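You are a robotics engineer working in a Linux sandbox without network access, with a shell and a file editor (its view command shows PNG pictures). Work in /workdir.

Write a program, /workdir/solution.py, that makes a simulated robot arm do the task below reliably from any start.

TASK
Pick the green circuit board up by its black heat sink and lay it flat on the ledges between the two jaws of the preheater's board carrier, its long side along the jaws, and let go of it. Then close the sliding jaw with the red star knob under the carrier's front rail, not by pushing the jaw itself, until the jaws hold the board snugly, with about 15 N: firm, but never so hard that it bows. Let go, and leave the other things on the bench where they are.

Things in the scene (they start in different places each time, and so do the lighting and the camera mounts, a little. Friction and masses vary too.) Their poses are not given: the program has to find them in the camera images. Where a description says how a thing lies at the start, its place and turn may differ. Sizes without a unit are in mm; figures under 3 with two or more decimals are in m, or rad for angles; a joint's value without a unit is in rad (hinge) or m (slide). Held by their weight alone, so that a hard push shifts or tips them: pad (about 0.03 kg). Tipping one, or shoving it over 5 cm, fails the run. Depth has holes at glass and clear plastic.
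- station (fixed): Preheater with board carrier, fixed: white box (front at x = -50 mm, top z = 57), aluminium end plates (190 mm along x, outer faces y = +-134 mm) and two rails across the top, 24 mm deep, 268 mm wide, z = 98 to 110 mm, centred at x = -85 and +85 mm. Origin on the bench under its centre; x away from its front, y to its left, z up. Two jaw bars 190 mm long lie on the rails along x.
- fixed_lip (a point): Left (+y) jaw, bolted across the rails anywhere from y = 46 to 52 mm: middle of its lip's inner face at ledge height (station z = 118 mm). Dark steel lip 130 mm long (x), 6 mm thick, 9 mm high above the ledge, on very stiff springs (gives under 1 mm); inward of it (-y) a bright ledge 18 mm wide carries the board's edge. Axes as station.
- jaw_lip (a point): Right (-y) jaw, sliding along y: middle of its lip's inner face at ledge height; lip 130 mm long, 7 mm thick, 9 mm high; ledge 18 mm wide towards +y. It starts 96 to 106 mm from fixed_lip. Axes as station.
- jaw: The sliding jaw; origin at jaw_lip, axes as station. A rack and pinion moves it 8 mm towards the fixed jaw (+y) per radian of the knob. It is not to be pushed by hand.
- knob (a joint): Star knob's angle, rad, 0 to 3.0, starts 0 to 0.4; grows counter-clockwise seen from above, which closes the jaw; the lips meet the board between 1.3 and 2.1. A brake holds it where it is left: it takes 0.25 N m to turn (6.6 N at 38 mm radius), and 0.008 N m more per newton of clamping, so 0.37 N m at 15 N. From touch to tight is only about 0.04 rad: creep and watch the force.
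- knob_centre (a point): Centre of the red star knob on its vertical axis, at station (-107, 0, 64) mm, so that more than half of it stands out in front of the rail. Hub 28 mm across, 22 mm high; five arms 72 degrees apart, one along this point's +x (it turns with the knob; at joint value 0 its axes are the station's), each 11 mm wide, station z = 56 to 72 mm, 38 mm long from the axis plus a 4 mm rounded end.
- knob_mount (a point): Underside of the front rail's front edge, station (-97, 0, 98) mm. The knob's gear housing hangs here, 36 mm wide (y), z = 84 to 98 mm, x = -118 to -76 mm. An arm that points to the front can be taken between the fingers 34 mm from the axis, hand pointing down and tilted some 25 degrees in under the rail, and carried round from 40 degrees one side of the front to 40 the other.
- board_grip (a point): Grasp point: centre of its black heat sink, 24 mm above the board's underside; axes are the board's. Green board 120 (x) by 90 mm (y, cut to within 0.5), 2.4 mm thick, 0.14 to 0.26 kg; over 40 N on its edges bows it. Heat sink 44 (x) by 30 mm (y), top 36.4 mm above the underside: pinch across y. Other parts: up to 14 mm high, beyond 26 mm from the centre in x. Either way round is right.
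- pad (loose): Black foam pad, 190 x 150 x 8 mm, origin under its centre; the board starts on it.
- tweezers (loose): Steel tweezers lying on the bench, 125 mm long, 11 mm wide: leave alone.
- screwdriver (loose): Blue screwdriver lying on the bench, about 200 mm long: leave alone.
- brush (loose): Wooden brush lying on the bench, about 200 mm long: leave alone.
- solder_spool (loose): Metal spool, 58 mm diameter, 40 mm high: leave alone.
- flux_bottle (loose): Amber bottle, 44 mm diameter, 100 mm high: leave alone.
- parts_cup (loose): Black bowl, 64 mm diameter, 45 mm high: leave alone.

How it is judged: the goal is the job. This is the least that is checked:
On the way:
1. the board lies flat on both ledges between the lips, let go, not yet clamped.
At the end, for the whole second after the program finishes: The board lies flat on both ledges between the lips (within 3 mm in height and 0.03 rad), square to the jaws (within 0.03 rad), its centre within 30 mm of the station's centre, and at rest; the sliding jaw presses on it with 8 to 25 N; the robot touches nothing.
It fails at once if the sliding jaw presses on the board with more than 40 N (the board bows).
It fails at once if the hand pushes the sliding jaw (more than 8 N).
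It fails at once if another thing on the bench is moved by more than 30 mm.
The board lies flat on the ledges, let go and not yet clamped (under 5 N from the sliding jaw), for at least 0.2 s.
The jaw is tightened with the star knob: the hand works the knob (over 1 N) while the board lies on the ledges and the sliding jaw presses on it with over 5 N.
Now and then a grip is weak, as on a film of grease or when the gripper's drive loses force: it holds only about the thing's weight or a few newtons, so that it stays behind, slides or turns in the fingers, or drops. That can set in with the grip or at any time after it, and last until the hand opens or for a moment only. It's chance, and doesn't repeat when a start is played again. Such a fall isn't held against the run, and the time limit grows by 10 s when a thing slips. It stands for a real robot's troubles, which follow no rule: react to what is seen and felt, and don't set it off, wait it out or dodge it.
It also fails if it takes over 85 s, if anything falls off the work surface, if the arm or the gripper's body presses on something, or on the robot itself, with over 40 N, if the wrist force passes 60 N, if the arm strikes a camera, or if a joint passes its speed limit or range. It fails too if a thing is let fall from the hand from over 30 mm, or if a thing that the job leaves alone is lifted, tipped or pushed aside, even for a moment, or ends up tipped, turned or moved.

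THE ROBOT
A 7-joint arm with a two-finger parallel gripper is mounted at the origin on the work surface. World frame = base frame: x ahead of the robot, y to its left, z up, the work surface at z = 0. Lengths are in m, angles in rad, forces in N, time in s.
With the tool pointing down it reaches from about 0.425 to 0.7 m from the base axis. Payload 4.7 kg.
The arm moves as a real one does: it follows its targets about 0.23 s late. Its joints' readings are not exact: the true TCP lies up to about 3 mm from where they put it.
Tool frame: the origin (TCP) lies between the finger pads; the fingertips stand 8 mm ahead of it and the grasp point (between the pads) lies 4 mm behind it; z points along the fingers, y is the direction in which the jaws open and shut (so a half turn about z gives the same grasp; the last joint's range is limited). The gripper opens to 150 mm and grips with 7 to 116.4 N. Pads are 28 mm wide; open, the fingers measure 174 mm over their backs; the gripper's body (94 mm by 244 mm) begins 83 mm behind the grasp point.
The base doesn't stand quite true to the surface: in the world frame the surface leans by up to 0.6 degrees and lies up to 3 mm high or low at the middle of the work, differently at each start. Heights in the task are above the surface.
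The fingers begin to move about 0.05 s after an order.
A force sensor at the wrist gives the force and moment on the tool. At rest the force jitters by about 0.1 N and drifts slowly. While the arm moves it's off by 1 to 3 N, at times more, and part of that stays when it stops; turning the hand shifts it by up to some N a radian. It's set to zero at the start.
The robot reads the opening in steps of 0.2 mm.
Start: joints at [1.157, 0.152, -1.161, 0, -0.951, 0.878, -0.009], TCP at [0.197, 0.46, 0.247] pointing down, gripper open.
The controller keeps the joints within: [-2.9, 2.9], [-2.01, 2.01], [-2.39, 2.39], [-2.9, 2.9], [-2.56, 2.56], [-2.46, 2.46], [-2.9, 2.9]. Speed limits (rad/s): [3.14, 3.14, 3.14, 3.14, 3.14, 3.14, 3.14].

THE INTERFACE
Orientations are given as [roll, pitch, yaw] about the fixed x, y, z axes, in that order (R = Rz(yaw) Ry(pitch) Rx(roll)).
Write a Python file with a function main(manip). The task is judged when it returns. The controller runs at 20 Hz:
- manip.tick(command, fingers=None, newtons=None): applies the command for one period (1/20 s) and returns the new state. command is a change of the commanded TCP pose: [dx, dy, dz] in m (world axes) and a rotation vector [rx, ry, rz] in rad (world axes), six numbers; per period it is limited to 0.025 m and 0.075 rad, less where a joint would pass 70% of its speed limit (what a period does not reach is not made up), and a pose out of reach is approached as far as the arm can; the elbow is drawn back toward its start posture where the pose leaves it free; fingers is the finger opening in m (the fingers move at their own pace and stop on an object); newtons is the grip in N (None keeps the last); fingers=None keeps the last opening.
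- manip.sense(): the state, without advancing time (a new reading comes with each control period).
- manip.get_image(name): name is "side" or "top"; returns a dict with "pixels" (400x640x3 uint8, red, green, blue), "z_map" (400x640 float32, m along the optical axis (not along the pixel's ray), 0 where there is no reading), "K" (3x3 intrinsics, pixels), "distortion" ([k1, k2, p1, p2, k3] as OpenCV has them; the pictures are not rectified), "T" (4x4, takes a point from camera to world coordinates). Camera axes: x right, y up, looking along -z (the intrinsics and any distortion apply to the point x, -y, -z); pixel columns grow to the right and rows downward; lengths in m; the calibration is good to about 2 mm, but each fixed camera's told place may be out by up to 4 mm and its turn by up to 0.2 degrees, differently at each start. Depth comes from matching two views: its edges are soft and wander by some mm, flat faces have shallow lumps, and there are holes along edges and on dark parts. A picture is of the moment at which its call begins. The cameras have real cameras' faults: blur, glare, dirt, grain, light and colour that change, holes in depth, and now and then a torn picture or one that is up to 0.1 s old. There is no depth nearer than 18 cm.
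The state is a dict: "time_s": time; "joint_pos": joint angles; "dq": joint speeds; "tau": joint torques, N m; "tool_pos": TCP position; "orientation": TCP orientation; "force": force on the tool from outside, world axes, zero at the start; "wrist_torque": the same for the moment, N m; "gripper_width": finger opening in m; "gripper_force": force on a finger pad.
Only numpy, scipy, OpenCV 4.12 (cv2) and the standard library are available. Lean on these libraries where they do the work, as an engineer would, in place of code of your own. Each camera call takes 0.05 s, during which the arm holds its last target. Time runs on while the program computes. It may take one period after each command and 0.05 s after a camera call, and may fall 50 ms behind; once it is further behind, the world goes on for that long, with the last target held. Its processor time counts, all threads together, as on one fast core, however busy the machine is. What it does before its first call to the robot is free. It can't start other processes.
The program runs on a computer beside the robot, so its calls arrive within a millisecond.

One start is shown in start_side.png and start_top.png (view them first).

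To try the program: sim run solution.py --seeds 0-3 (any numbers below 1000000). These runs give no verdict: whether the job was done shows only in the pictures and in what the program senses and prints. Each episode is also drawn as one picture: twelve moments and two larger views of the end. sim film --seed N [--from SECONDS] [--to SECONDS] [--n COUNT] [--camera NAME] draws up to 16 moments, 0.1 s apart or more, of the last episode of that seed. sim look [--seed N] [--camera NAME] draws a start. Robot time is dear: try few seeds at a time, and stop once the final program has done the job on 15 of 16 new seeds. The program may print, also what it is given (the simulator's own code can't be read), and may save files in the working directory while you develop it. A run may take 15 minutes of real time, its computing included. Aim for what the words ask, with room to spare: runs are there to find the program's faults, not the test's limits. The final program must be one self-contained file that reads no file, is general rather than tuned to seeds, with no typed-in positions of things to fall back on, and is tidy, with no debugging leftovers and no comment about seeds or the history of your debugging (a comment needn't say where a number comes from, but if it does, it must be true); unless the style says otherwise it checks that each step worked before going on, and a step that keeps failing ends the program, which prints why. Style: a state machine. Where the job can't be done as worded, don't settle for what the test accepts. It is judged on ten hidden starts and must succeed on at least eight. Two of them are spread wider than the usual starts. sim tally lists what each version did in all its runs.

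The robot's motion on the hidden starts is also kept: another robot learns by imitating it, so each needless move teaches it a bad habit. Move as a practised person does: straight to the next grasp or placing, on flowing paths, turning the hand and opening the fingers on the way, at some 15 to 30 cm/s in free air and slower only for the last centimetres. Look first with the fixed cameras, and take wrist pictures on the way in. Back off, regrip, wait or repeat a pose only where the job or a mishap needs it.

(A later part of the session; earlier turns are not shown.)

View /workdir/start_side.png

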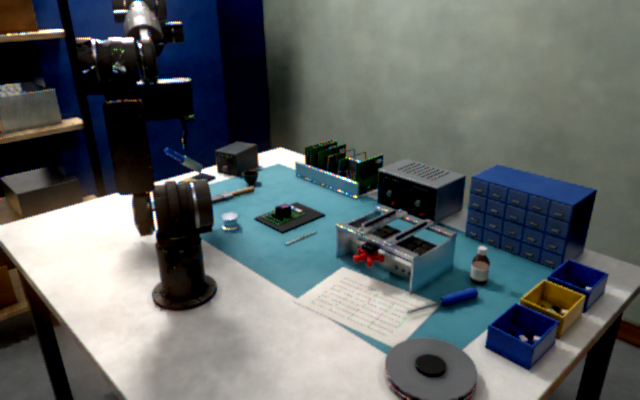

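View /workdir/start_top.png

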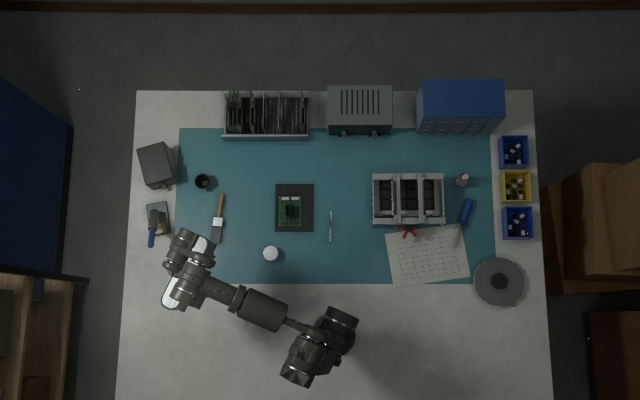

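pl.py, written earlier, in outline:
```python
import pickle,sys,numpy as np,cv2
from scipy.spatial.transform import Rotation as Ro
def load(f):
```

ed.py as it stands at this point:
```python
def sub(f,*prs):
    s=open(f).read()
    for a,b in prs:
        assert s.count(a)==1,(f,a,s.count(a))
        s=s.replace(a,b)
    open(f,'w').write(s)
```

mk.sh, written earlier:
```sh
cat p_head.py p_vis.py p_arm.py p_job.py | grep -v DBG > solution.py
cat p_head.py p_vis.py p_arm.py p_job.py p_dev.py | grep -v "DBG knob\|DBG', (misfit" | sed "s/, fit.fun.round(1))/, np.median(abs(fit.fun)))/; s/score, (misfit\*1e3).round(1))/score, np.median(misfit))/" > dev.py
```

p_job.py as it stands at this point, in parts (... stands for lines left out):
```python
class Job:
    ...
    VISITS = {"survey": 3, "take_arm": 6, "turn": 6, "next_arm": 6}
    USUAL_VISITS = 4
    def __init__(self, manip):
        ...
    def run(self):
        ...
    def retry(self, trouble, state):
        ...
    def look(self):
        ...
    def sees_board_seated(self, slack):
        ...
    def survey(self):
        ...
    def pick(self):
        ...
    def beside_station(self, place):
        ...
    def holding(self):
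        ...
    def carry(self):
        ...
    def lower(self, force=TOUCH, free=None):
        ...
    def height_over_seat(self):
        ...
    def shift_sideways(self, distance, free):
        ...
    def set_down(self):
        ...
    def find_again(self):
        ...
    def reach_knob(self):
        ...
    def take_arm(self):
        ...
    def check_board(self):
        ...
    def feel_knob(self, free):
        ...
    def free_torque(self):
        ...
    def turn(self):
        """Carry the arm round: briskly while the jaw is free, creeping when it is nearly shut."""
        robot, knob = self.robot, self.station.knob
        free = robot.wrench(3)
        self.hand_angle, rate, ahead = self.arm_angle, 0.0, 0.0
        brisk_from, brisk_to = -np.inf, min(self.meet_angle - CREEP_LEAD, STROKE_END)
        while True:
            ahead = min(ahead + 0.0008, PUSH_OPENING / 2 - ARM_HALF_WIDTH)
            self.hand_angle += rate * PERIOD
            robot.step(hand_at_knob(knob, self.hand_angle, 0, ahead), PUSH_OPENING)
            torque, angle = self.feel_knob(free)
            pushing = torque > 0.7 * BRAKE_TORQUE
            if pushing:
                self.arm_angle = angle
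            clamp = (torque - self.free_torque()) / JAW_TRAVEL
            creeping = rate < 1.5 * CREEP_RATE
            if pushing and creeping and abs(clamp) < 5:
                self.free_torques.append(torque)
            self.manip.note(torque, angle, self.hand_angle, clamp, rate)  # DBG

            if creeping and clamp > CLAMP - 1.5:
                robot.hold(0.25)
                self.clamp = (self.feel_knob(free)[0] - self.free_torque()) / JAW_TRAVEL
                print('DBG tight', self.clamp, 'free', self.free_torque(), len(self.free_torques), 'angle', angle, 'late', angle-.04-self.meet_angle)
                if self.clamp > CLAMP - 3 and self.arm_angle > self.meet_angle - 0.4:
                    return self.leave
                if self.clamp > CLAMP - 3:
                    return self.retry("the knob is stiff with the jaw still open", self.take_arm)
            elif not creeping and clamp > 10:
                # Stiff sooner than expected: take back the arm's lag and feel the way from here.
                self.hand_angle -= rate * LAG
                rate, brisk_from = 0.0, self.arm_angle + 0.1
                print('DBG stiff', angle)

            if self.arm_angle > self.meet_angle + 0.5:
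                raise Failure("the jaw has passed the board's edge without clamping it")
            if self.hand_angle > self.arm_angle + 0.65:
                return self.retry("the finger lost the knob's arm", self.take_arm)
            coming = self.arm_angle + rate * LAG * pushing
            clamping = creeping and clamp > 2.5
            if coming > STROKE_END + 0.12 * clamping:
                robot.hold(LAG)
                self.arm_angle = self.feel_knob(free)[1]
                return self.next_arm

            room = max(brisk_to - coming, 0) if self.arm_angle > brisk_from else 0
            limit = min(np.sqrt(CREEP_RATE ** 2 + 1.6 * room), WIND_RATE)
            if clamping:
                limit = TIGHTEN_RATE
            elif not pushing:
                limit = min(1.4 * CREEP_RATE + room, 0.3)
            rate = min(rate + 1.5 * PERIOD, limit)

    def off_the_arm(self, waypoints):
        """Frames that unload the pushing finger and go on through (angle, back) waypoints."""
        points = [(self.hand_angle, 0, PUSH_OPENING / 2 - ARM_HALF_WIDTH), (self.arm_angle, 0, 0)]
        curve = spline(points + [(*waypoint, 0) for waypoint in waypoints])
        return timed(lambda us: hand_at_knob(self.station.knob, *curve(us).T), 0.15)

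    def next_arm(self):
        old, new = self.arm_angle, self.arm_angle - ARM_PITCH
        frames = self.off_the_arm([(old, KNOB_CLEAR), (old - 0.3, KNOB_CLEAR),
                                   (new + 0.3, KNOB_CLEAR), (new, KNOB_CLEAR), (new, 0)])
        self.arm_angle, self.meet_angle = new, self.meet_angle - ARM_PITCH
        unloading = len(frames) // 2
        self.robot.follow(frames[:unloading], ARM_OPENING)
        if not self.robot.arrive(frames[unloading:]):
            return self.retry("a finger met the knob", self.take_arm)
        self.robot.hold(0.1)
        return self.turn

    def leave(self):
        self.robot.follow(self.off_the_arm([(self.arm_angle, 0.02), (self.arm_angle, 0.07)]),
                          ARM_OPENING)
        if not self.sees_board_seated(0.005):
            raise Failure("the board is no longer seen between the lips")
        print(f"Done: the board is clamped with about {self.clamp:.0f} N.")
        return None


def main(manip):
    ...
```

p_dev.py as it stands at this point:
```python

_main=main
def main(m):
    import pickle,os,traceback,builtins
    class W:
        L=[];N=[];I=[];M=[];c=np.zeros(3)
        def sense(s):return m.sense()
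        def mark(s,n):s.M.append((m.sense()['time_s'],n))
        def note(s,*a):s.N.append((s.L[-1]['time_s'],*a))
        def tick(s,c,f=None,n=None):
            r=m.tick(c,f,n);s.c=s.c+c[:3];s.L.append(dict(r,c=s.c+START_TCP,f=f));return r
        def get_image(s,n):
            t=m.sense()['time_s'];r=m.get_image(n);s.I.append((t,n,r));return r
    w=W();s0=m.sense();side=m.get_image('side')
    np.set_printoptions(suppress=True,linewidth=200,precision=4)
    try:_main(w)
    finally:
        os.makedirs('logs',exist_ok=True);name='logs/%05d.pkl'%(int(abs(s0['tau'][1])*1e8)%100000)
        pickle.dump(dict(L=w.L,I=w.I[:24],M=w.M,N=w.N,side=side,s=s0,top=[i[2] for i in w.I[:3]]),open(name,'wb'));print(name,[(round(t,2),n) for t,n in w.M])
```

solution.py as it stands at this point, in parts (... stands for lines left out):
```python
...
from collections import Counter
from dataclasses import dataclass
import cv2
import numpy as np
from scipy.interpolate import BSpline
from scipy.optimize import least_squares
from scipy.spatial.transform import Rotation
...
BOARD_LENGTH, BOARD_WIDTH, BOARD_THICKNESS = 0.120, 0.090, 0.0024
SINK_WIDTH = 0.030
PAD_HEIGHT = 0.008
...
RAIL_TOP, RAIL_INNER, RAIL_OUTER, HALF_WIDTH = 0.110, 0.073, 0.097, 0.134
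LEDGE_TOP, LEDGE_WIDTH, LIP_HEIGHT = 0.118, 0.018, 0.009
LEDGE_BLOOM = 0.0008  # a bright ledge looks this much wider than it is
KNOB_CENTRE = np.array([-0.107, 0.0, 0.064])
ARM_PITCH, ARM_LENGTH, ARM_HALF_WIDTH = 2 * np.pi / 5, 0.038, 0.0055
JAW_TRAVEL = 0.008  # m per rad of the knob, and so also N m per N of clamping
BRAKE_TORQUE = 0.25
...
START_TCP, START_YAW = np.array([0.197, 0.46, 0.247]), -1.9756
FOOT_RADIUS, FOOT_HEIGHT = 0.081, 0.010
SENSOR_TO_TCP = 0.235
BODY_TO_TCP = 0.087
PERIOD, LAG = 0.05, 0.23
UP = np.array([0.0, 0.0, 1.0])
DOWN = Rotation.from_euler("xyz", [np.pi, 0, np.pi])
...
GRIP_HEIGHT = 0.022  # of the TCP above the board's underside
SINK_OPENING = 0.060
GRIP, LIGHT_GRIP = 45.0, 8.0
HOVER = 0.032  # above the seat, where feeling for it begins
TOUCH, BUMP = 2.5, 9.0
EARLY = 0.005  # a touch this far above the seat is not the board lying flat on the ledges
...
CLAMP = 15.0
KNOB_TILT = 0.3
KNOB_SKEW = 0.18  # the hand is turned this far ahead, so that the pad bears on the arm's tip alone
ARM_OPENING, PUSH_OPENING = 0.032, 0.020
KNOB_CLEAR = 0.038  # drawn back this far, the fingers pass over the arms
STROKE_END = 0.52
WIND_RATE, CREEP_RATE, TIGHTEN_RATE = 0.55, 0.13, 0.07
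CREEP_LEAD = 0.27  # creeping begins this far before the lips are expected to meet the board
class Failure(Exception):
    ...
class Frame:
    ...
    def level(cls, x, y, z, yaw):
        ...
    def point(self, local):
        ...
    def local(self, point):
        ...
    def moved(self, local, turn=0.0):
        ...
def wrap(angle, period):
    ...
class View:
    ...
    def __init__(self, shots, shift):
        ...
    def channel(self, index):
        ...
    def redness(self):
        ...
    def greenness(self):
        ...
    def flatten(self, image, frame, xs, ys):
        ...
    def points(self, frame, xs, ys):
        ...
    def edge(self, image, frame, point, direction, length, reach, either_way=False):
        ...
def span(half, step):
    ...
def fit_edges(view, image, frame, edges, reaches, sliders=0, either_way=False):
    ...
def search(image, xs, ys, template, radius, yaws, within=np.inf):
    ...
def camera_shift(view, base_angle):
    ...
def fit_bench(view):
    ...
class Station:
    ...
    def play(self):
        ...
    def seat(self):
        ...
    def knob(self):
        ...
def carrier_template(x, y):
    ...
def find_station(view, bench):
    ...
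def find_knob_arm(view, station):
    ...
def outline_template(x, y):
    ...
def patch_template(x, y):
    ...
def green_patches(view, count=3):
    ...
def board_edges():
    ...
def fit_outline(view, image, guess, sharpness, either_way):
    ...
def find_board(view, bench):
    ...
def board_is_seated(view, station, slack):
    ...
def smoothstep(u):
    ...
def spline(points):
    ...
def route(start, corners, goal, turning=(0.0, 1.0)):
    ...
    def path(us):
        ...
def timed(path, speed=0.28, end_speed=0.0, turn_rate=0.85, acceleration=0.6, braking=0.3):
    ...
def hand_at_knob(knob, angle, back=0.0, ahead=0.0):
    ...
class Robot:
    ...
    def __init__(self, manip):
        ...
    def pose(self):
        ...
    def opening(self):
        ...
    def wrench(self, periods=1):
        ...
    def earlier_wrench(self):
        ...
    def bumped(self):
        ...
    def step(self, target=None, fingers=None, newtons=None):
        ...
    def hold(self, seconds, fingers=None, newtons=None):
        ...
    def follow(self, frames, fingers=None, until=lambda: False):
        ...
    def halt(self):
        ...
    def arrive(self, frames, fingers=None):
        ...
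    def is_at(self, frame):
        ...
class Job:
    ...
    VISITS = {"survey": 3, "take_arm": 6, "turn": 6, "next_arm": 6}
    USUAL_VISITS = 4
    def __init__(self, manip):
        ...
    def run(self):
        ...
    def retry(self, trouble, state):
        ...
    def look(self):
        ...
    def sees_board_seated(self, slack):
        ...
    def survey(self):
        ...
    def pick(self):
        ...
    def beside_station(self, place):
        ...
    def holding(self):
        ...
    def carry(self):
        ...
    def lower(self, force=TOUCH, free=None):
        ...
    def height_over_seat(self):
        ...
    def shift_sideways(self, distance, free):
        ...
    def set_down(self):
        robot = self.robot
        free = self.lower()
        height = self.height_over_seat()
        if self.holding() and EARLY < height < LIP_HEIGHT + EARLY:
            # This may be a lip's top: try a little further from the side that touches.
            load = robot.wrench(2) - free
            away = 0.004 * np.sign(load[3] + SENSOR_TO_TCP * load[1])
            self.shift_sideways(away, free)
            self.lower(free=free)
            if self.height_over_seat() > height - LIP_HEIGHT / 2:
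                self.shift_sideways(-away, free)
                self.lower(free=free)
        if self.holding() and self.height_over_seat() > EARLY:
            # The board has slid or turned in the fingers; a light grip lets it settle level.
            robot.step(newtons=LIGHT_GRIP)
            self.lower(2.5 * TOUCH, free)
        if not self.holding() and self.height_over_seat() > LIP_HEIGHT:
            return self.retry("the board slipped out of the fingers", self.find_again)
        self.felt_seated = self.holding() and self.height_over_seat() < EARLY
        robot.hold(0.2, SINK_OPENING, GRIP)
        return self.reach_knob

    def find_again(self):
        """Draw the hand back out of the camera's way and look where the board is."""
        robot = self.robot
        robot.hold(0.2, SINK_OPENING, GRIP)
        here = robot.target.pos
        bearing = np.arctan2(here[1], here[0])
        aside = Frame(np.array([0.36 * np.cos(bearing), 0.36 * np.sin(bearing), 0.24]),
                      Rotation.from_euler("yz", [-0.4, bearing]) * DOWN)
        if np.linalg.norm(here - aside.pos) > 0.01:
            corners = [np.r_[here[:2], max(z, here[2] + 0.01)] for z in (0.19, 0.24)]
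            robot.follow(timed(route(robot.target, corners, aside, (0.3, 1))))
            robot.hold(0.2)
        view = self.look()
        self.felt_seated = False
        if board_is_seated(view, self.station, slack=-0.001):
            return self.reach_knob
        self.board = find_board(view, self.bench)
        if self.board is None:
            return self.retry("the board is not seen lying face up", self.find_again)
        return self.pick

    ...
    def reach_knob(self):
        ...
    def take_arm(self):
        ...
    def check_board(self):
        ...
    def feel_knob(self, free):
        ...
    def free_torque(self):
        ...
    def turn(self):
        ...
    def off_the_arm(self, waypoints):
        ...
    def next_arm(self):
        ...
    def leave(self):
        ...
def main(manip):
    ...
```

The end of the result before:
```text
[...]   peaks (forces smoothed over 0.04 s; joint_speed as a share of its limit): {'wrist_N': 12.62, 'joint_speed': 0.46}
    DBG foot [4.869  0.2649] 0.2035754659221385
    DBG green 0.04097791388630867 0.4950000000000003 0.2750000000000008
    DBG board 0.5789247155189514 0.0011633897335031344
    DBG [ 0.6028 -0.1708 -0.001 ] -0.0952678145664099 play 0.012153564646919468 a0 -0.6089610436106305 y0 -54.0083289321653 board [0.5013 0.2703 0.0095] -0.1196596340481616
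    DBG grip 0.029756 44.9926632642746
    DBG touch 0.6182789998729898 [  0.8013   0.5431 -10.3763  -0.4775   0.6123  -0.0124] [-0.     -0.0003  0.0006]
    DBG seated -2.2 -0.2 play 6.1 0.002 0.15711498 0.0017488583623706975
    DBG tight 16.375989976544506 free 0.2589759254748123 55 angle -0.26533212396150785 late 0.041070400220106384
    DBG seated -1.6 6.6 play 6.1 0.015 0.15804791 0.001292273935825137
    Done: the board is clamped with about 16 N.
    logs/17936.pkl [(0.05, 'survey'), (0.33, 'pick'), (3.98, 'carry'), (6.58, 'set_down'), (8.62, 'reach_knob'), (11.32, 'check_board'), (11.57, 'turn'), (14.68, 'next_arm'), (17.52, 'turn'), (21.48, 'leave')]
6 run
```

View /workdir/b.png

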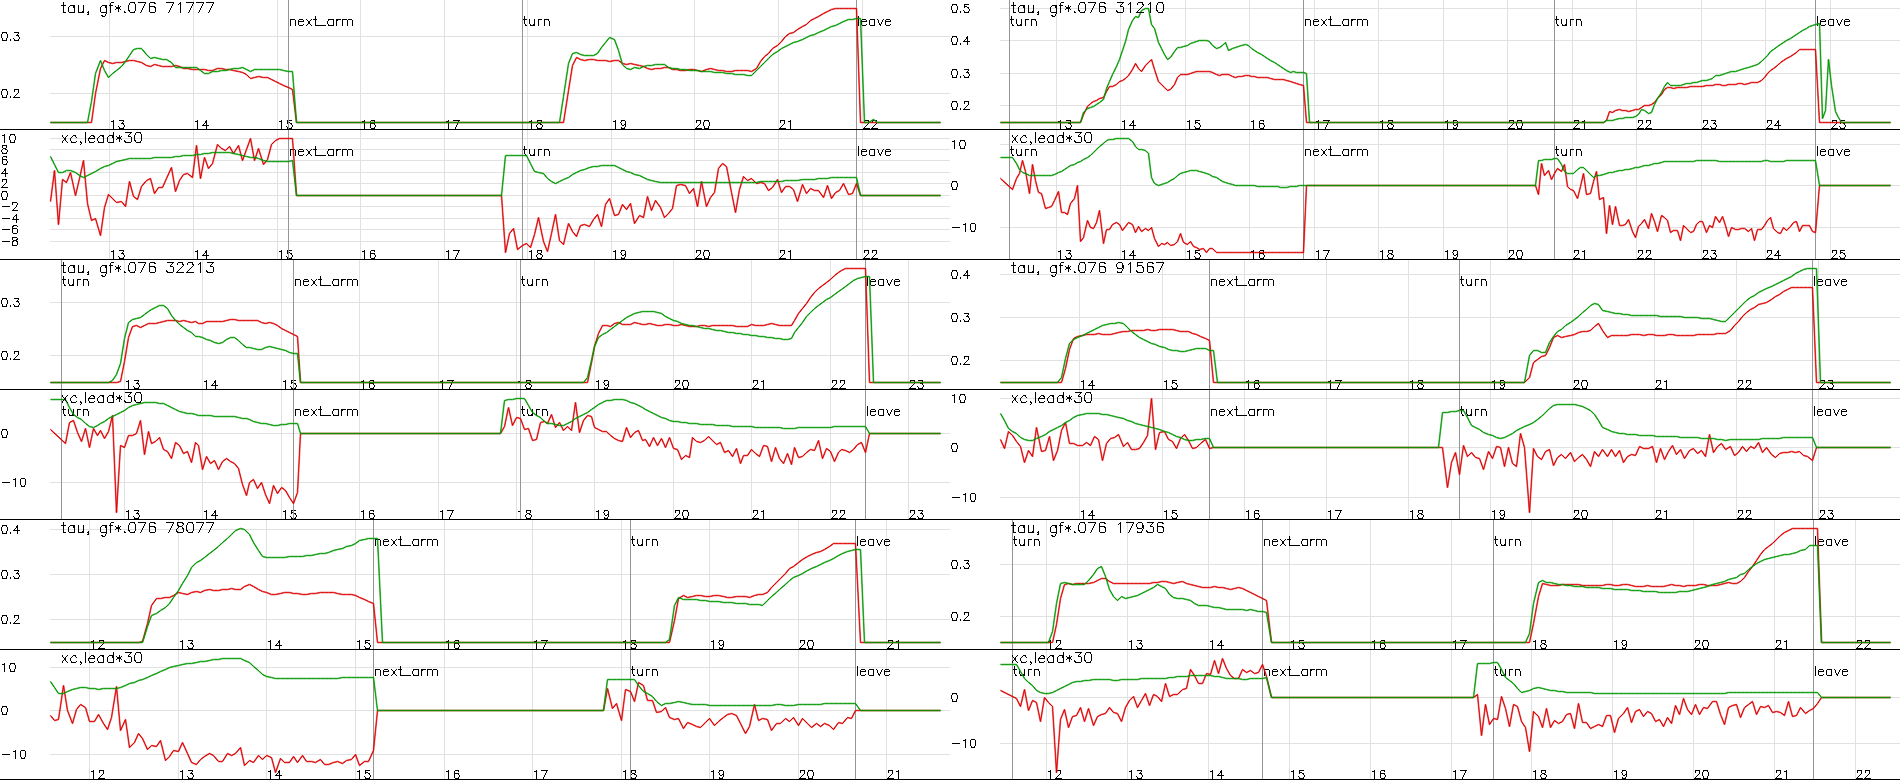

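```bash
cd /workdir; python3 pl.py 31210 19.5 27 a.png; python3 pl.py 78077 3.5 9.5 b.png; cat > an3.py <<'E'
from pl import *
import glob,io,contextlib
exec(open('p_head.py').read()+open('p_vis.py').read())
np.set_printoptions(suppress=True,linewidth=200,precision=1)
for f in sorted(glob.glob('logs/*.pkl')):
    d=load(f);t=d['t'];M=dict((n,x) for x,n in d['M'])
    if 'leave' not in M or 'carry' not in M:continue
    m=t>M['leave']+.1;mx=d['Mt'][m,0]-d['Mt'][-1,0]
    pl=[]
    for shots in (d['top'],[d['side']]):
        v=View(shots,np.zeros(3));P=v.points(Frame.level(0.5, 0, 0, 0), span(0.26, 0.013), span(0.56, 0.014));P=P[abs(P[...,2])<.02]
        A=np.c_[P[:,:2]-[.55,0],np.ones(len(P))];pl.append(least_squares(lambda v:A@v-P[:,2],np.zeros(3),loss='soft_l1',f_scale=.003).x)
    a=d['p'][np.searchsorted(t,M['carry'])-1];b=d['p'][np.searchsorted(t,M['reach_knob'])-5];D=b-a
    print(f,'leave F',(-mx.min()/.235).round(1),(-mx.max()/.235).round(1),'top',pl[0]*1e3,'side',pl[1]*1e3,'dz',round(D[2]*1e3-110,1),'pred',np.array([p[:2]@D[:2] for p in pl])*1e3, 'r',np.hypot(*a[:2]).round(2),np.hypot(*b[:2]).round(2))
E
python3 an3.py
```

View /workdir/a.png

View /workdir/b.png

```text
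logs/02356.pkl leave F 2.1 -0.3 top [10.5  2.   3.9] side [10.2  0.  -2.5] dz -0.9 pred [-0.3  0.6] r 0.57 0.65
logs/12275.pkl leave F 1.9 -0.4 top [-5.1  3.6 -6.9] side [-8.3  0.1 -4.8] dz 0.1 pred [-1.9 -0.4] r 0.65 0.66
logs/17936.pkl leave F 3.3 -0.3 top [-1.7  4.3  1.4] side [-9.1  3.4 -0.8] dz -1.9 pred [-2.1 -2.4] r 0.57 0.63
logs/22430.pkl leave F 3.7 -0.0 top [ 4.  -4.2 -2.1] side [6.3 0.4 3.2] dz -1.6 pred [-2.  -0.4] r 0.65 0.6
logs/30808.pkl leave F 2.6 -0.2 top [7.  6.  6.6] side [6.5 9.4 5.5] dz 3.3 pred [3.  4.6] r 0.57 0.62
logs/31210.pkl leave F 9.7 -0.1 top [-5.5 -0.4  4.7] side [-5.   1.9  5.8] dz 1.2 pred [0.3 1.1] r 0.56 0.52
logs/32213.pkl leave F 1.0 -0.1 top [-5.5 -3.2  3.1] side [-9.1  0.9 -0.3] dz -2.0 pred [-1.6 -0.2] r 0.53 0.64
logs/32662.pkl leave F 0.9 -0.4 top [6.5 7.3 1.7] side [3.7 8.4 2.6] dz -4.9 pred [-4.5 -5.2] r 0.67 0.65
logs/59223.pkl leave F 2.1 -0.2 top [-2.9 -0.1  6.5] side [-6.9 -2.  -2.2] dz -0.5 pred [-0.1 -1.1] r 0.62 0.62
logs/63512.pkl leave F 1.9 -0.0 top [-0.   7.1  7.4] side [-4.4  7.6  0.7] dz 1.8 pred [2.5 2.5] r 0.54 0.63
logs/71777.pkl leave F 2.5 -1.6 top [ 0.2  9.1 -2.1] side [3.4 8.3 2.7] dz -4.2 pred [-4.5 -4. ] r 0.66 0.67
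logs/78077.pkl leave F 1.9 -0.1 top [ 9.8 -1.4  7.3] side [ 7.1 -5.1  4.1] dz 5.0 pred [0.2 2.1] r 0.66 0.6
logs/88287.pkl leave F 2.1 -0.3 top [-3.7 -2.2 -5.1] side [-6.7 -0.   1.3] dz 0.8 pred [-1.  -0.4] r 0.52 0.63
logs/91567.pkl leave F 1.1 -0.3 top [-6.4  6.  -0.6] side [-9.9  7.3  3.5] dz 1.6 pred [2.7 3.3] r 0.61 0.61
```

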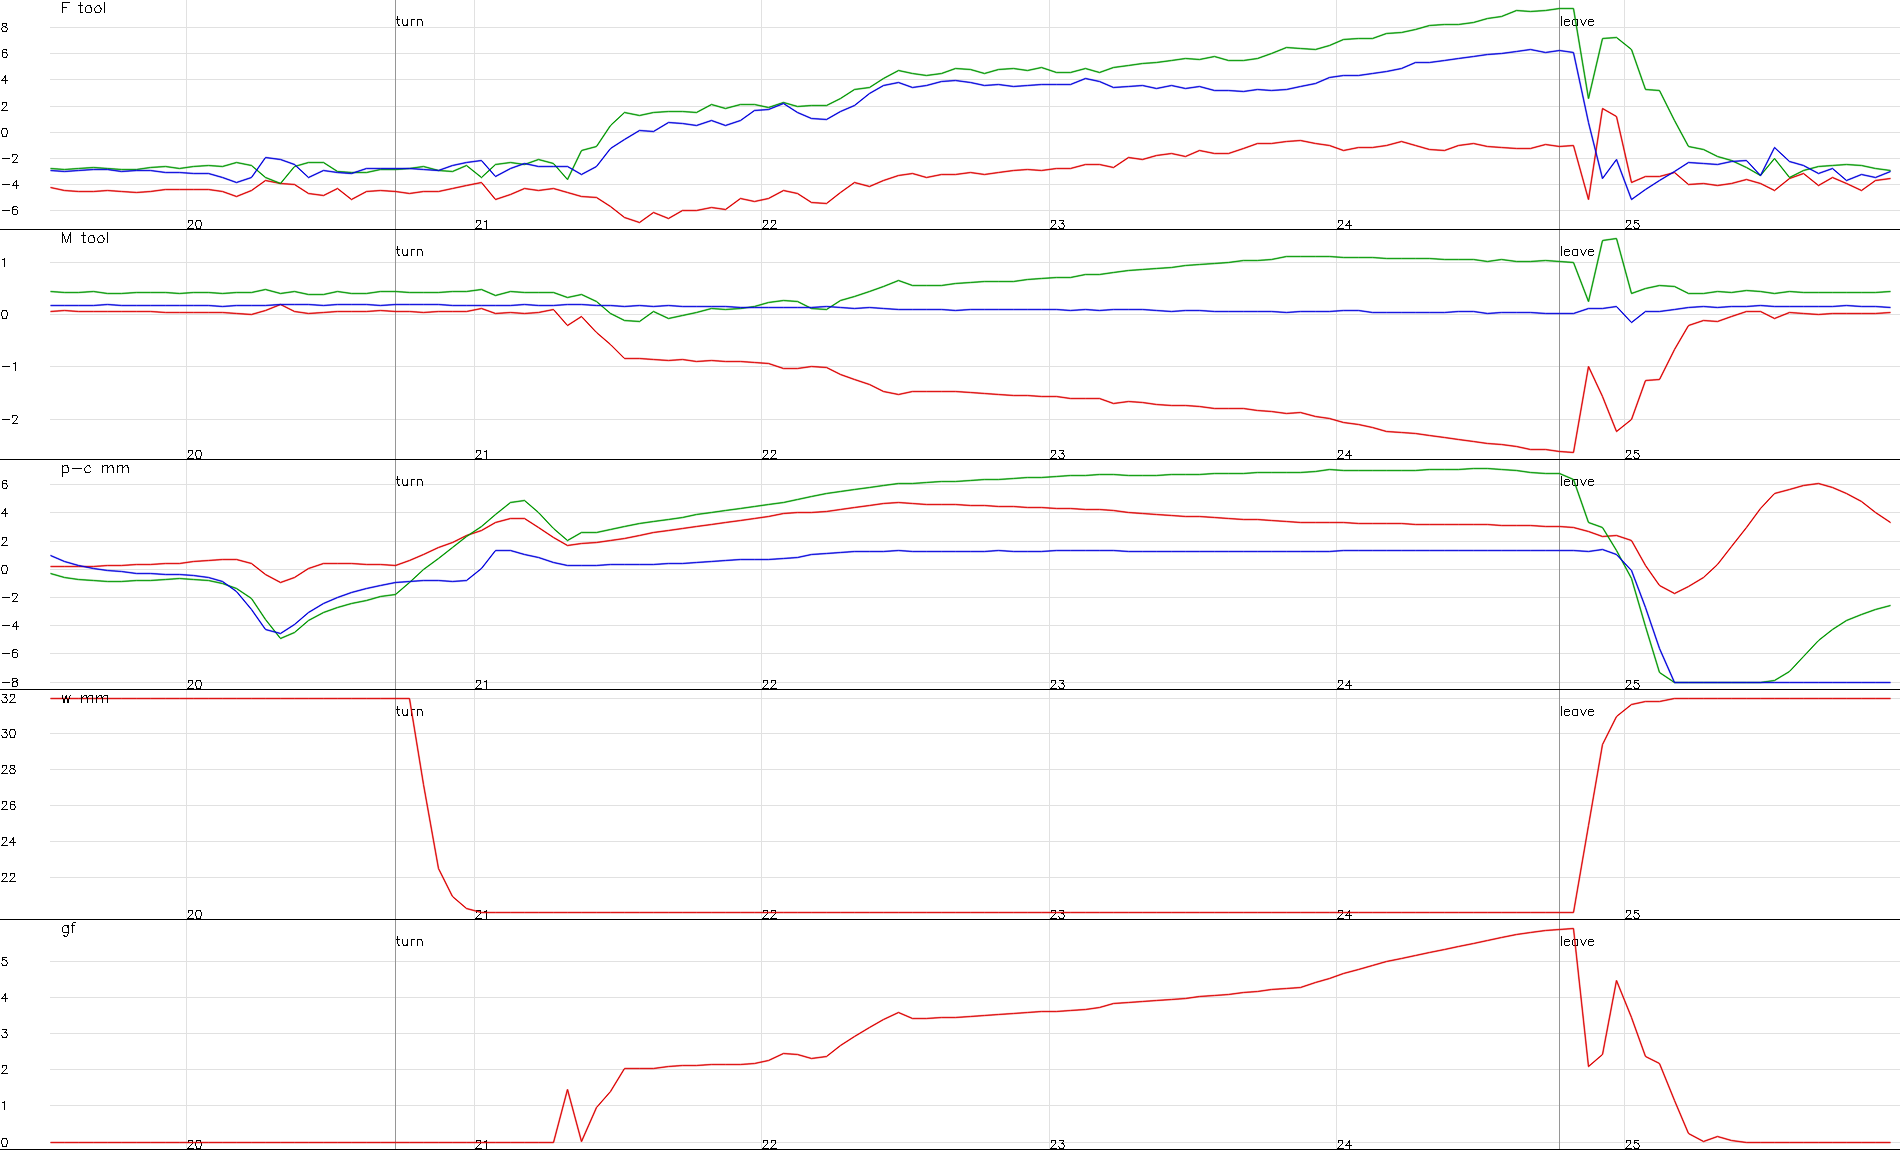

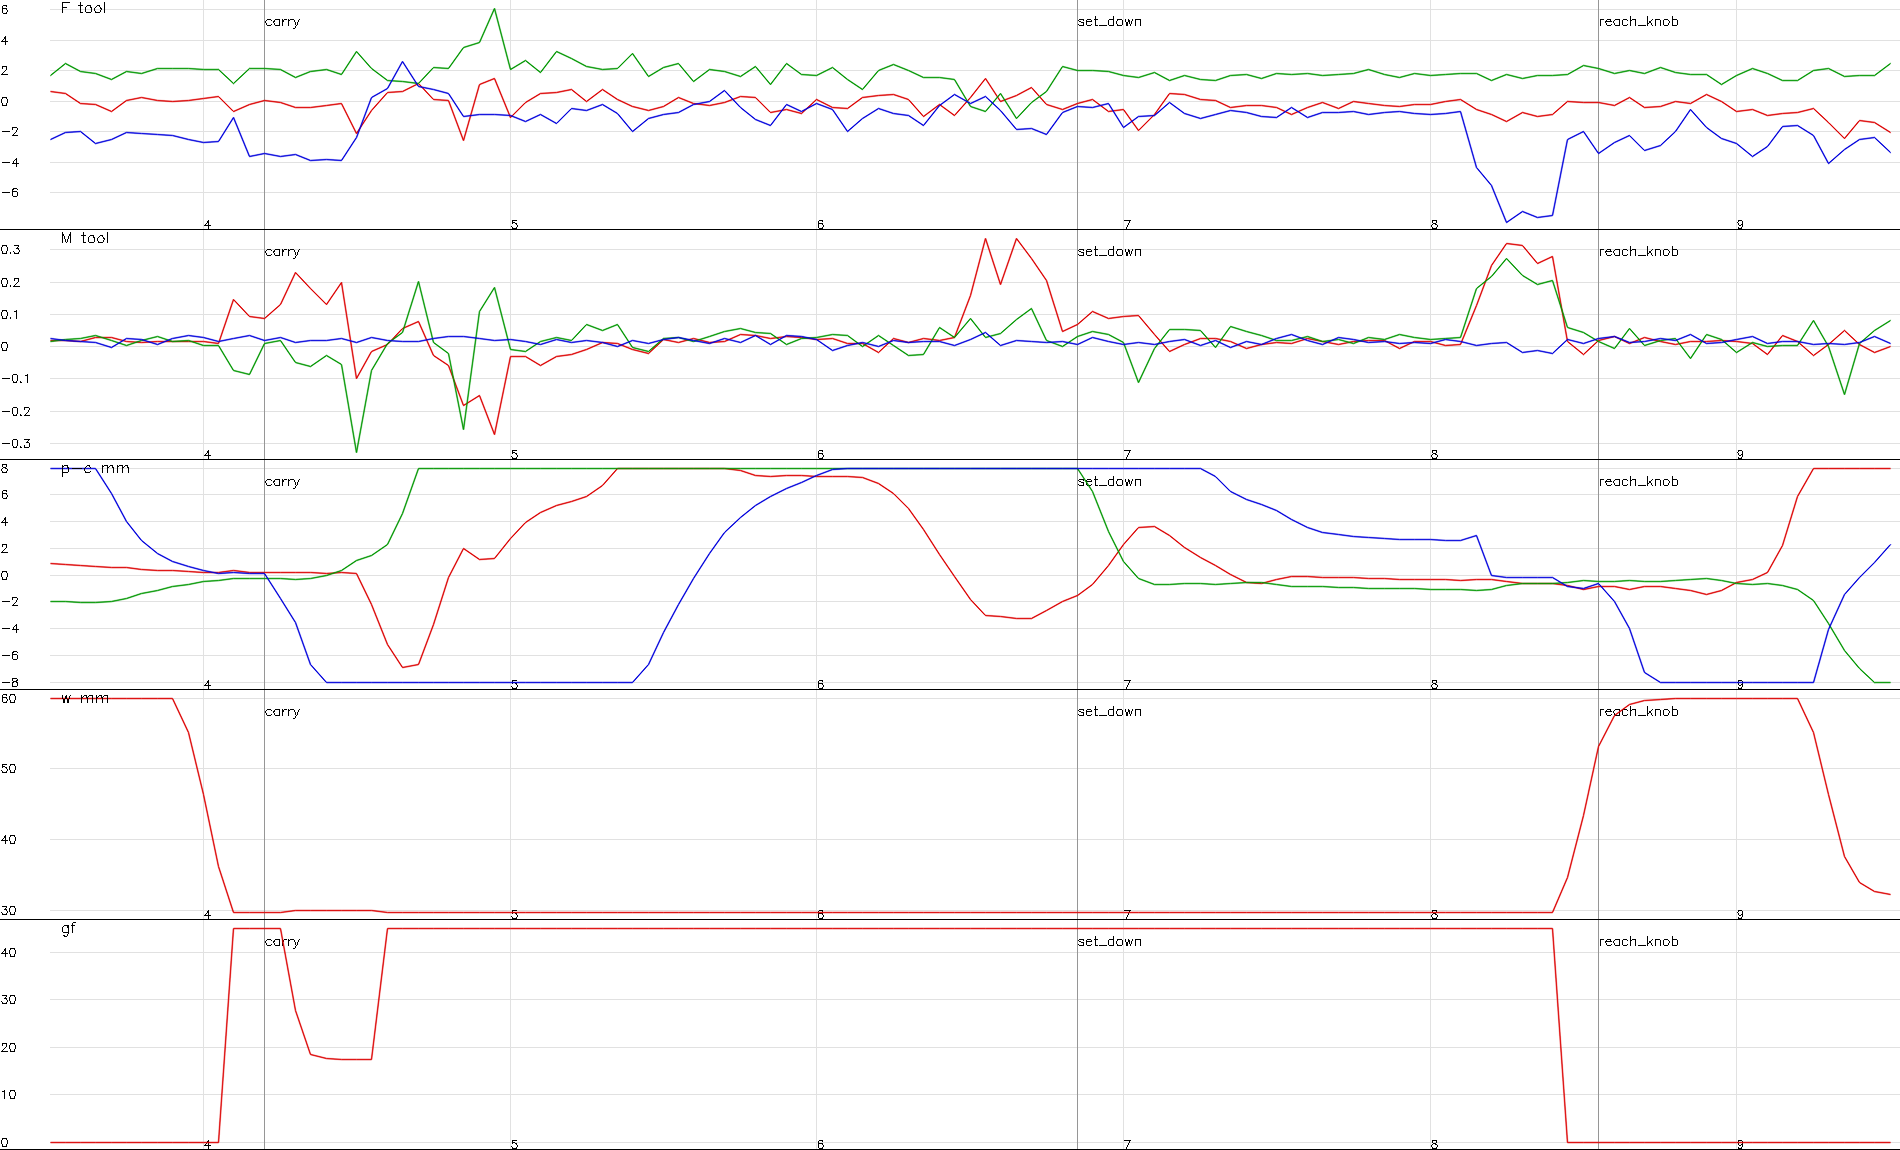

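```bash
cd /workdir; python3 - <<'E'
from ed import sub
sub('p_job.py',("not creeping and clamp > 10","not creeping and clamp > 12"),
('''        """Frames that unload the pushing finger and go on through (angle, back) waypoints."""
        points = [(self.hand_angle, 0, PUSH_OPENING / 2 - ARM_HALF_WIDTH), (self.arm_angle, 0, 0)]
        curve = spline(points + [(*waypoint, 0) for waypoint in waypoints])
        return timed(lambda us: hand_at_knob(self.station.knob, *curve(us).T), 0.15)
''','''        """Let go of the arm; returns the frames left of a way through (angle, back) waypoints.

        The loaded hand would spring forward, so the fingers open only as it draws back.
        """
        points = [(self.hand_angle, 0, PUSH_OPENING / 2 - ARM_HALF_WIDTH), (self.arm_angle, 0, 0)]
        curve = spline(points + [(*waypoint, 0) for waypoint in waypoints])
        frames = timed(lambda us: hand_at_knob(self.station.knob, *curve(us).T), 0.15)
        openings = np.interp(range(14), [3, 11], [PUSH_OPENING, ARM_OPENING])
        for frame, opening in zip(frames, openings):
            self.robot.step(frame, opening)
        return frames[len(openings):]
'''),
('''        unloading = len(frames) // 2
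        self.robot.follow(frames[:unloading], ARM_OPENING)
        if not self.robot.arrive(frames[unloading:]):''','''        if not self.robot.arrive(frames):'''),
('''        self.robot.follow(self.off_the_arm([(self.arm_angle, 0.02), (self.arm_angle, 0.07)]),
                          ARM_OPENING)
''','''        self.robot.follow(self.off_the_arm([(self.arm_angle, 0.02), (self.arm_angle, 0.07)]))
'''))
sub('p_dev.py',("            r=m.tick(c,f,n)","            f,n=fault(s,f,n)\n            r=m.tick(c,f,n)"),("_main=main\n","_main=main\nfault=lambda s,f,n:(f,n)\n"))
E
sh mk.sh; python3 - <<'E'
from pl import *
import glob
for f in sorted(glob.glob('logs/*.pkl')):
    d=load(f);M=dict((n,x) for x,n in d['M'])
    if 'reach_knob' in M: m=(d['t']>M['carry'])&(d['t']<M['reach_knob']-.25);print(f,d['gf'][m].min().round(1),d['q'][:,2].min().round(2),np.abs(d['q']).max(0).round(2))
E
cat > inj.sh <<'E'
# usage: inj.sh name seed kind args
cp dev.py $1.py
case $3 in
lip) cat >> $1.py <<X
_c=Job.carry
def carry(self):
    self.seat=Frame(self.seat.pos+self.station.frame.rot.apply([0,$4,0]),self.seat.rot);Job.carry=_c;return _c(self)
Job.carry=carry
X
;;
drop) cat >> $1.py <<X
def fault(s,f,n):
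    c=[t for t,k in s.M if k=='carry']
    if len(c)==1 and s.L:
        k=round((s.L[-1]['time_s']-c[0]-$4)/.05)
        if k==0:return $6,n
        if k==$5:return 0.0,n
    return f,n
X
;;
esac
sim run $1.py --seeds $2 | grep -v "printed\|DBG foot"
E
sh inj.sh fa 7 lip 0.006 & sh inj.sh fb 8 lip -0.0075 > o2 & sh inj.sh fc 4 drop 0.9 6 0.04 > o3 & sh inj.sh fd 13 drop 1.5 6 0.04 > o4; wait; cat o2 o3 o4
```

```text
logs/02356.pkl 45.0 -1.85 [1.15 0.58 1.85 0.3  0.96 0.98 1.69]
logs/12275.pkl 44.9 -1.83 [1.16 0.65 1.83 0.3  0.96 1.01 1.7 ]
logs/17936.pkl 45.0 -1.94 [1.16 0.51 1.94 0.3  0.96 0.94 1.42]
logs/22430.pkl 45.0 -1.93 [1.15 0.63 1.93 0.31 0.96 0.94 1.7 ]
logs/30808.pkl 44.9 -1.87 [1.16 0.51 1.87 0.31 0.98 0.94 1.74]
logs/31210.pkl 45.0 -2.13 [1.16 0.48 2.13 0.31 0.98 0.87 1.61]
logs/32213.pkl 45.0 -1.9 [1.16 0.55 1.9  0.29 0.98 0.96 1.27]
logs/32662.pkl 45.0 -1.86 [1.15 0.68 1.86 0.3  0.96 0.99 1.61]
logs/59223.pkl 45.0 -1.93 [1.16 0.54 1.93 0.3  0.98 0.93 1.33]
logs/63512.pkl 44.9 -1.86 [1.16 0.52 1.86 0.31 0.97 0.95 1.72]
logs/71777.pkl 45.0 -1.81 [1.16 0.66 1.81 0.31 0.96 1.05 1.58]
logs/78077.pkl 17.5 -1.99 [1.15 0.66 1.99 0.3  0.96 0.98 1.63]
logs/88287.pkl 7.2 -1.87 [1.16 0.52 1.87 0.31 0.98 0.94 1.61]
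logs/91567.pkl 45.0 -1.93 [1.16 0.52 1.93 0.31 0.98 0.92 1.55]
seed 7: ran (24.69 s, 0.14 s of it while the program computed)
  peaks (forces smoothed over 0.04 s; joint_speed as a share of its limit): {'wrist_N': 13.42, 'joint_speed': 0.42}
    DBG green 0.04873565211892128 0.5750000000000004 0.32000000000000084
    DBG board 0.7048795223236084 0.0009624238501332717
    DBG [ 0.5789 -0.2926 -0.002 ] -0.10852795763983049 play 0.009580875905615627 a0 -0.2961642710566431 y0 -54.35248248806744 board [0.5809 0.324  0.0105] 0.5711375994636732
    DBG grip 0.029756 44.99174952507019
    DBG touch -0.034144787383283415 [ -0.4467  -3.115  -14.1934   0.2005   0.403   -0.0234] [-0.0006 -0.0028 -0.    ]
    DBG seated 1.1 6.1 play 4.8 0.012 0.21655543 0.0004491864208517462
    DBG tight 16.174115988524388 free 0.2600642176622598 61 angle -0.23350354599062606 late 0.08168829829998109
    DBG seated 1.7 5.3 play 4.8 0.006 0.23202644 0.001872247564143972
    Done: the board is clamped with about 16 N.
    logs/32662.pkl [(0.05, 'survey'), (0.34, 'pick'), (3.74, 'carry'), (6.84, 'set_down'), (8.84, 'reach_knob'), (11.59, 'check_board'), (11.84, 'turn'), (14.94, 'next_arm'), (17.74, 'turn'), (22.19, 'leave')]
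seed 7 drawn, picture: /workdir/pics/film_29_7.png
1 run
seed 8: ran (38.42 s, 0.12 s of it while the program computed)
  peaks (forces smoothed over 0.04 s; joint_speed as a share of its limit): {'wrist_N': 16.8, 'joint_speed': 0.46}
    DBG green 0.048442550003528595 0.5550000000000004 -0.25499999999999967
    DBG board 0.6566949486732483 0.0005986208498938138
    DBG [ 0.569   0.2535 -0.    ] 0.11078013815125043 play 0.010452627655985758 a0 -0.3750069217604899 y0 -54.989553241984 board [ 0.5597 -0.2575  0.008 ] -0.32477356874332675
    DBG grip 0.029756 44.99551713466644
    DBG touch 8.387928851110004 [ 1.779  -0.3564 -8.1868  0.3652  0.3403  0.012 ] [-0.0001  0.0001  0.0084]
    DBG probe 0.004 8.222301387529079
    DBG level 6.118420666156698
    DBG seated -2.4 -10.6 play 5.2 0.015 0.18341282 0.0009922179195877613
    DBG seated -7.2 -10.5 play 5.2 0.019 0.1901477 0.0011335726212339484
    15.1 s: the board does not lie between the lips
    DBG seated -7.1 -11.2 play 5.2 0.001 0.18736693 0.0013829622161880023
    DBG green 0.045147236436605453 0.5850000000000004 0.2500000000000008
    DBG board 0.4395819306373596 0.001271128602100683
    DBG refound [0.5643 0.2388 0.1224] [0.     0.     0.1027]
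    DBG grip 0.03114 43.81372406765877
    DBG touch 4.365920637816156 [ 1.4193 -1.0446 -7.9534 -0.1474  0.3297 -0.0077] [ 0.0007 -0.0007  0.0044]
    DBG seated -1.5 -4.9 play 5.2 0.009 0.19756746 0.003491948287887102
    DBG tight 16.859644388127627 free 0.2556621901862142 41 angle -0.30570393522319256 late -0.020638409025005133
    DBG seated -1.8 5.3 play 5.2 0.007 0.1951709 0.0017413278696427265
    Done: the board is clamped with about 17 N.
    logs/59223.pkl [(0.05, 'survey'), (0.32, 'pick'), (5.32, 'carry'), (8.07, 'set_down'), (12.37, 'reach_knob'), (15.02, 'check_board'), (15.42, 'find_again'), (18.12, 'pick'), (20.97, 'carry'), (22.12, 'set_down'), (23.87, 'reach_knob'), (26.57, 'check_board'), (26.82, 'turn'), (29.27, 'next_arm'), (32.17, 'turn'), (35.92, 'leave')]
seed 8 drawn, picture: /workdir/pics/film_26_8.png
1 run
seed 4: ran (33.48 s, 0.18 s of it while the program computed)
  peaks (forces smoothed over 0.04 s; joint_speed as a share of its limit): {'wrist_N': 16.05, 'joint_speed': 0.4}
    DBG green 0.047472354024648666 0.5050000000000003 -0.08999999999999952
    DBG board 0.6939906477928162 0.0011147031938009682
    DBG [ 0.5697  0.2659 -0.0005] -0.17038041064196582 play 0.01315350070424881 a0 -0.25732875699942803 y0 -54.35440313949543 board [ 0.5111 -0.0883  0.0083] 0.3768827883063017
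    DBG grip 0.029929 44.47063744068146
    5.6 s: the board slipped out of the fingers
    DBG seated -5.7 10.1 play 6.6 0.018 -0.0032892833 0.002070308895876205
    DBG green 0.04715384915471077 0.5150000000000003 0.020000000000000573
    DBG board 0.4767104387283325 0.0016069435457789498
    DBG refound [0.515  0.0249 0.0081] [0.     0.     0.7361]
    DBG grip 0.029756 44.88158941268921
    DBG touch 7.542672811603341 [ 1.118  -0.4039 -6.1612  0.3429 -0.0605  0.0772] [0.0003 0.0001 0.0075]
    DBG probe 0.004 6.968655714415267
    DBG level 2.419004160057081
    DBG seated -4.8 -1.9 play 6.6 0.0 0.20637019 0.0017068759508770048
    DBG tight 16.661821614019136 free 0.2592137155091337 35 angle 0.16472404923428993 late -0.0054977203614660075
    DBG seated -4.7 7.5 play 6.6 0.015 0.19938006 0.0021352366375010975
    Done: the board is clamped with about 17 N.
    logs/88287.pkl [(0.05, 'survey'), (0.33, 'pick'), (4.58, 'carry'), (5.63, 'find_again'), (7.98, 'pick'), (10.78, 'carry'), (13.58, 'set_down'), (18.43, 'reach_knob'), (21.13, 'check_board'), (21.38, 'turn'), (23.68, 'next_arm'), (26.83, 'turn'), (31.08, 'leave')]
seed 4 drawn, picture: /workdir/pics/film_27_4.png
1 run
seed 13: ran (30.22 s, 0.12 s of it while the program computed)
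  peaks (forces smoothed over 0.04 s; joint_speed as a share of its limit): {'wrist_N': 12.72, 'joint_speed': 0.45}
    DBG green 0.04097791388630867 0.4950000000000003 0.2750000000000008
    DBG board 0.5789247155189514 0.0011633897335031344
    DBG [ 0.6028 -0.1708 -0.001 ] -0.0952678145664099 play 0.012153564646919468 a0 -0.6089610436106305 y0 -54.0083289321653 board [0.5013 0.2703 0.0095] -0.1196596340481616
    DBG grip 0.029756 44.9926632642746
    4.5 s: the board slipped out of the fingers
    DBG seated -6.1 -1.5 play 6.1 0.01 -0.00798565 0.002240234808514386
    DBG green 0.03963429108262062 0.4950000000000003 0.2750000000000008
    DBG board 0.5627447366714478 0.0010985053832560615
    DBG refound [0.5003 0.2698 0.0095] [ 0.      0.     -0.1187]
    DBG grip 0.029756 44.996012449264526
    DBG touch 0.7016040834041115 [-0.317   0.0125 -6.1193 -0.1818  0.4065 -0.0249] [-0.0001 -0.0005  0.0007]
    DBG seated 3.6 -0.3 play 6.1 0.002 0.1518337 0.00106452124227435
    DBG tight 15.945963421916689 free 0.258776409219886 56 angle -0.26158980443759877 late 0.04481271974401546
    DBG seated 4.0 5.6 play 6.1 0.004 0.15354367 0.001909347766802493
    Done: the board is clamped with about 16 N.
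    logs/17936.pkl [(0.05, 'survey'), (0.33, 'pick'), (3.98, 'carry'), (4.47, 'find_again'), (7.38, 'pick'), (10.22, 'carry'), (12.82, 'set_down'), (14.82, 'reach_knob'), (17.52, 'check_board'), (17.77, 'turn'), (20.88, 'next_arm'), (23.62, 'turn'), (27.77, 'leave')]
seed 13 drawn, picture: /workdir/pics/film_28_13.png
1 run
```

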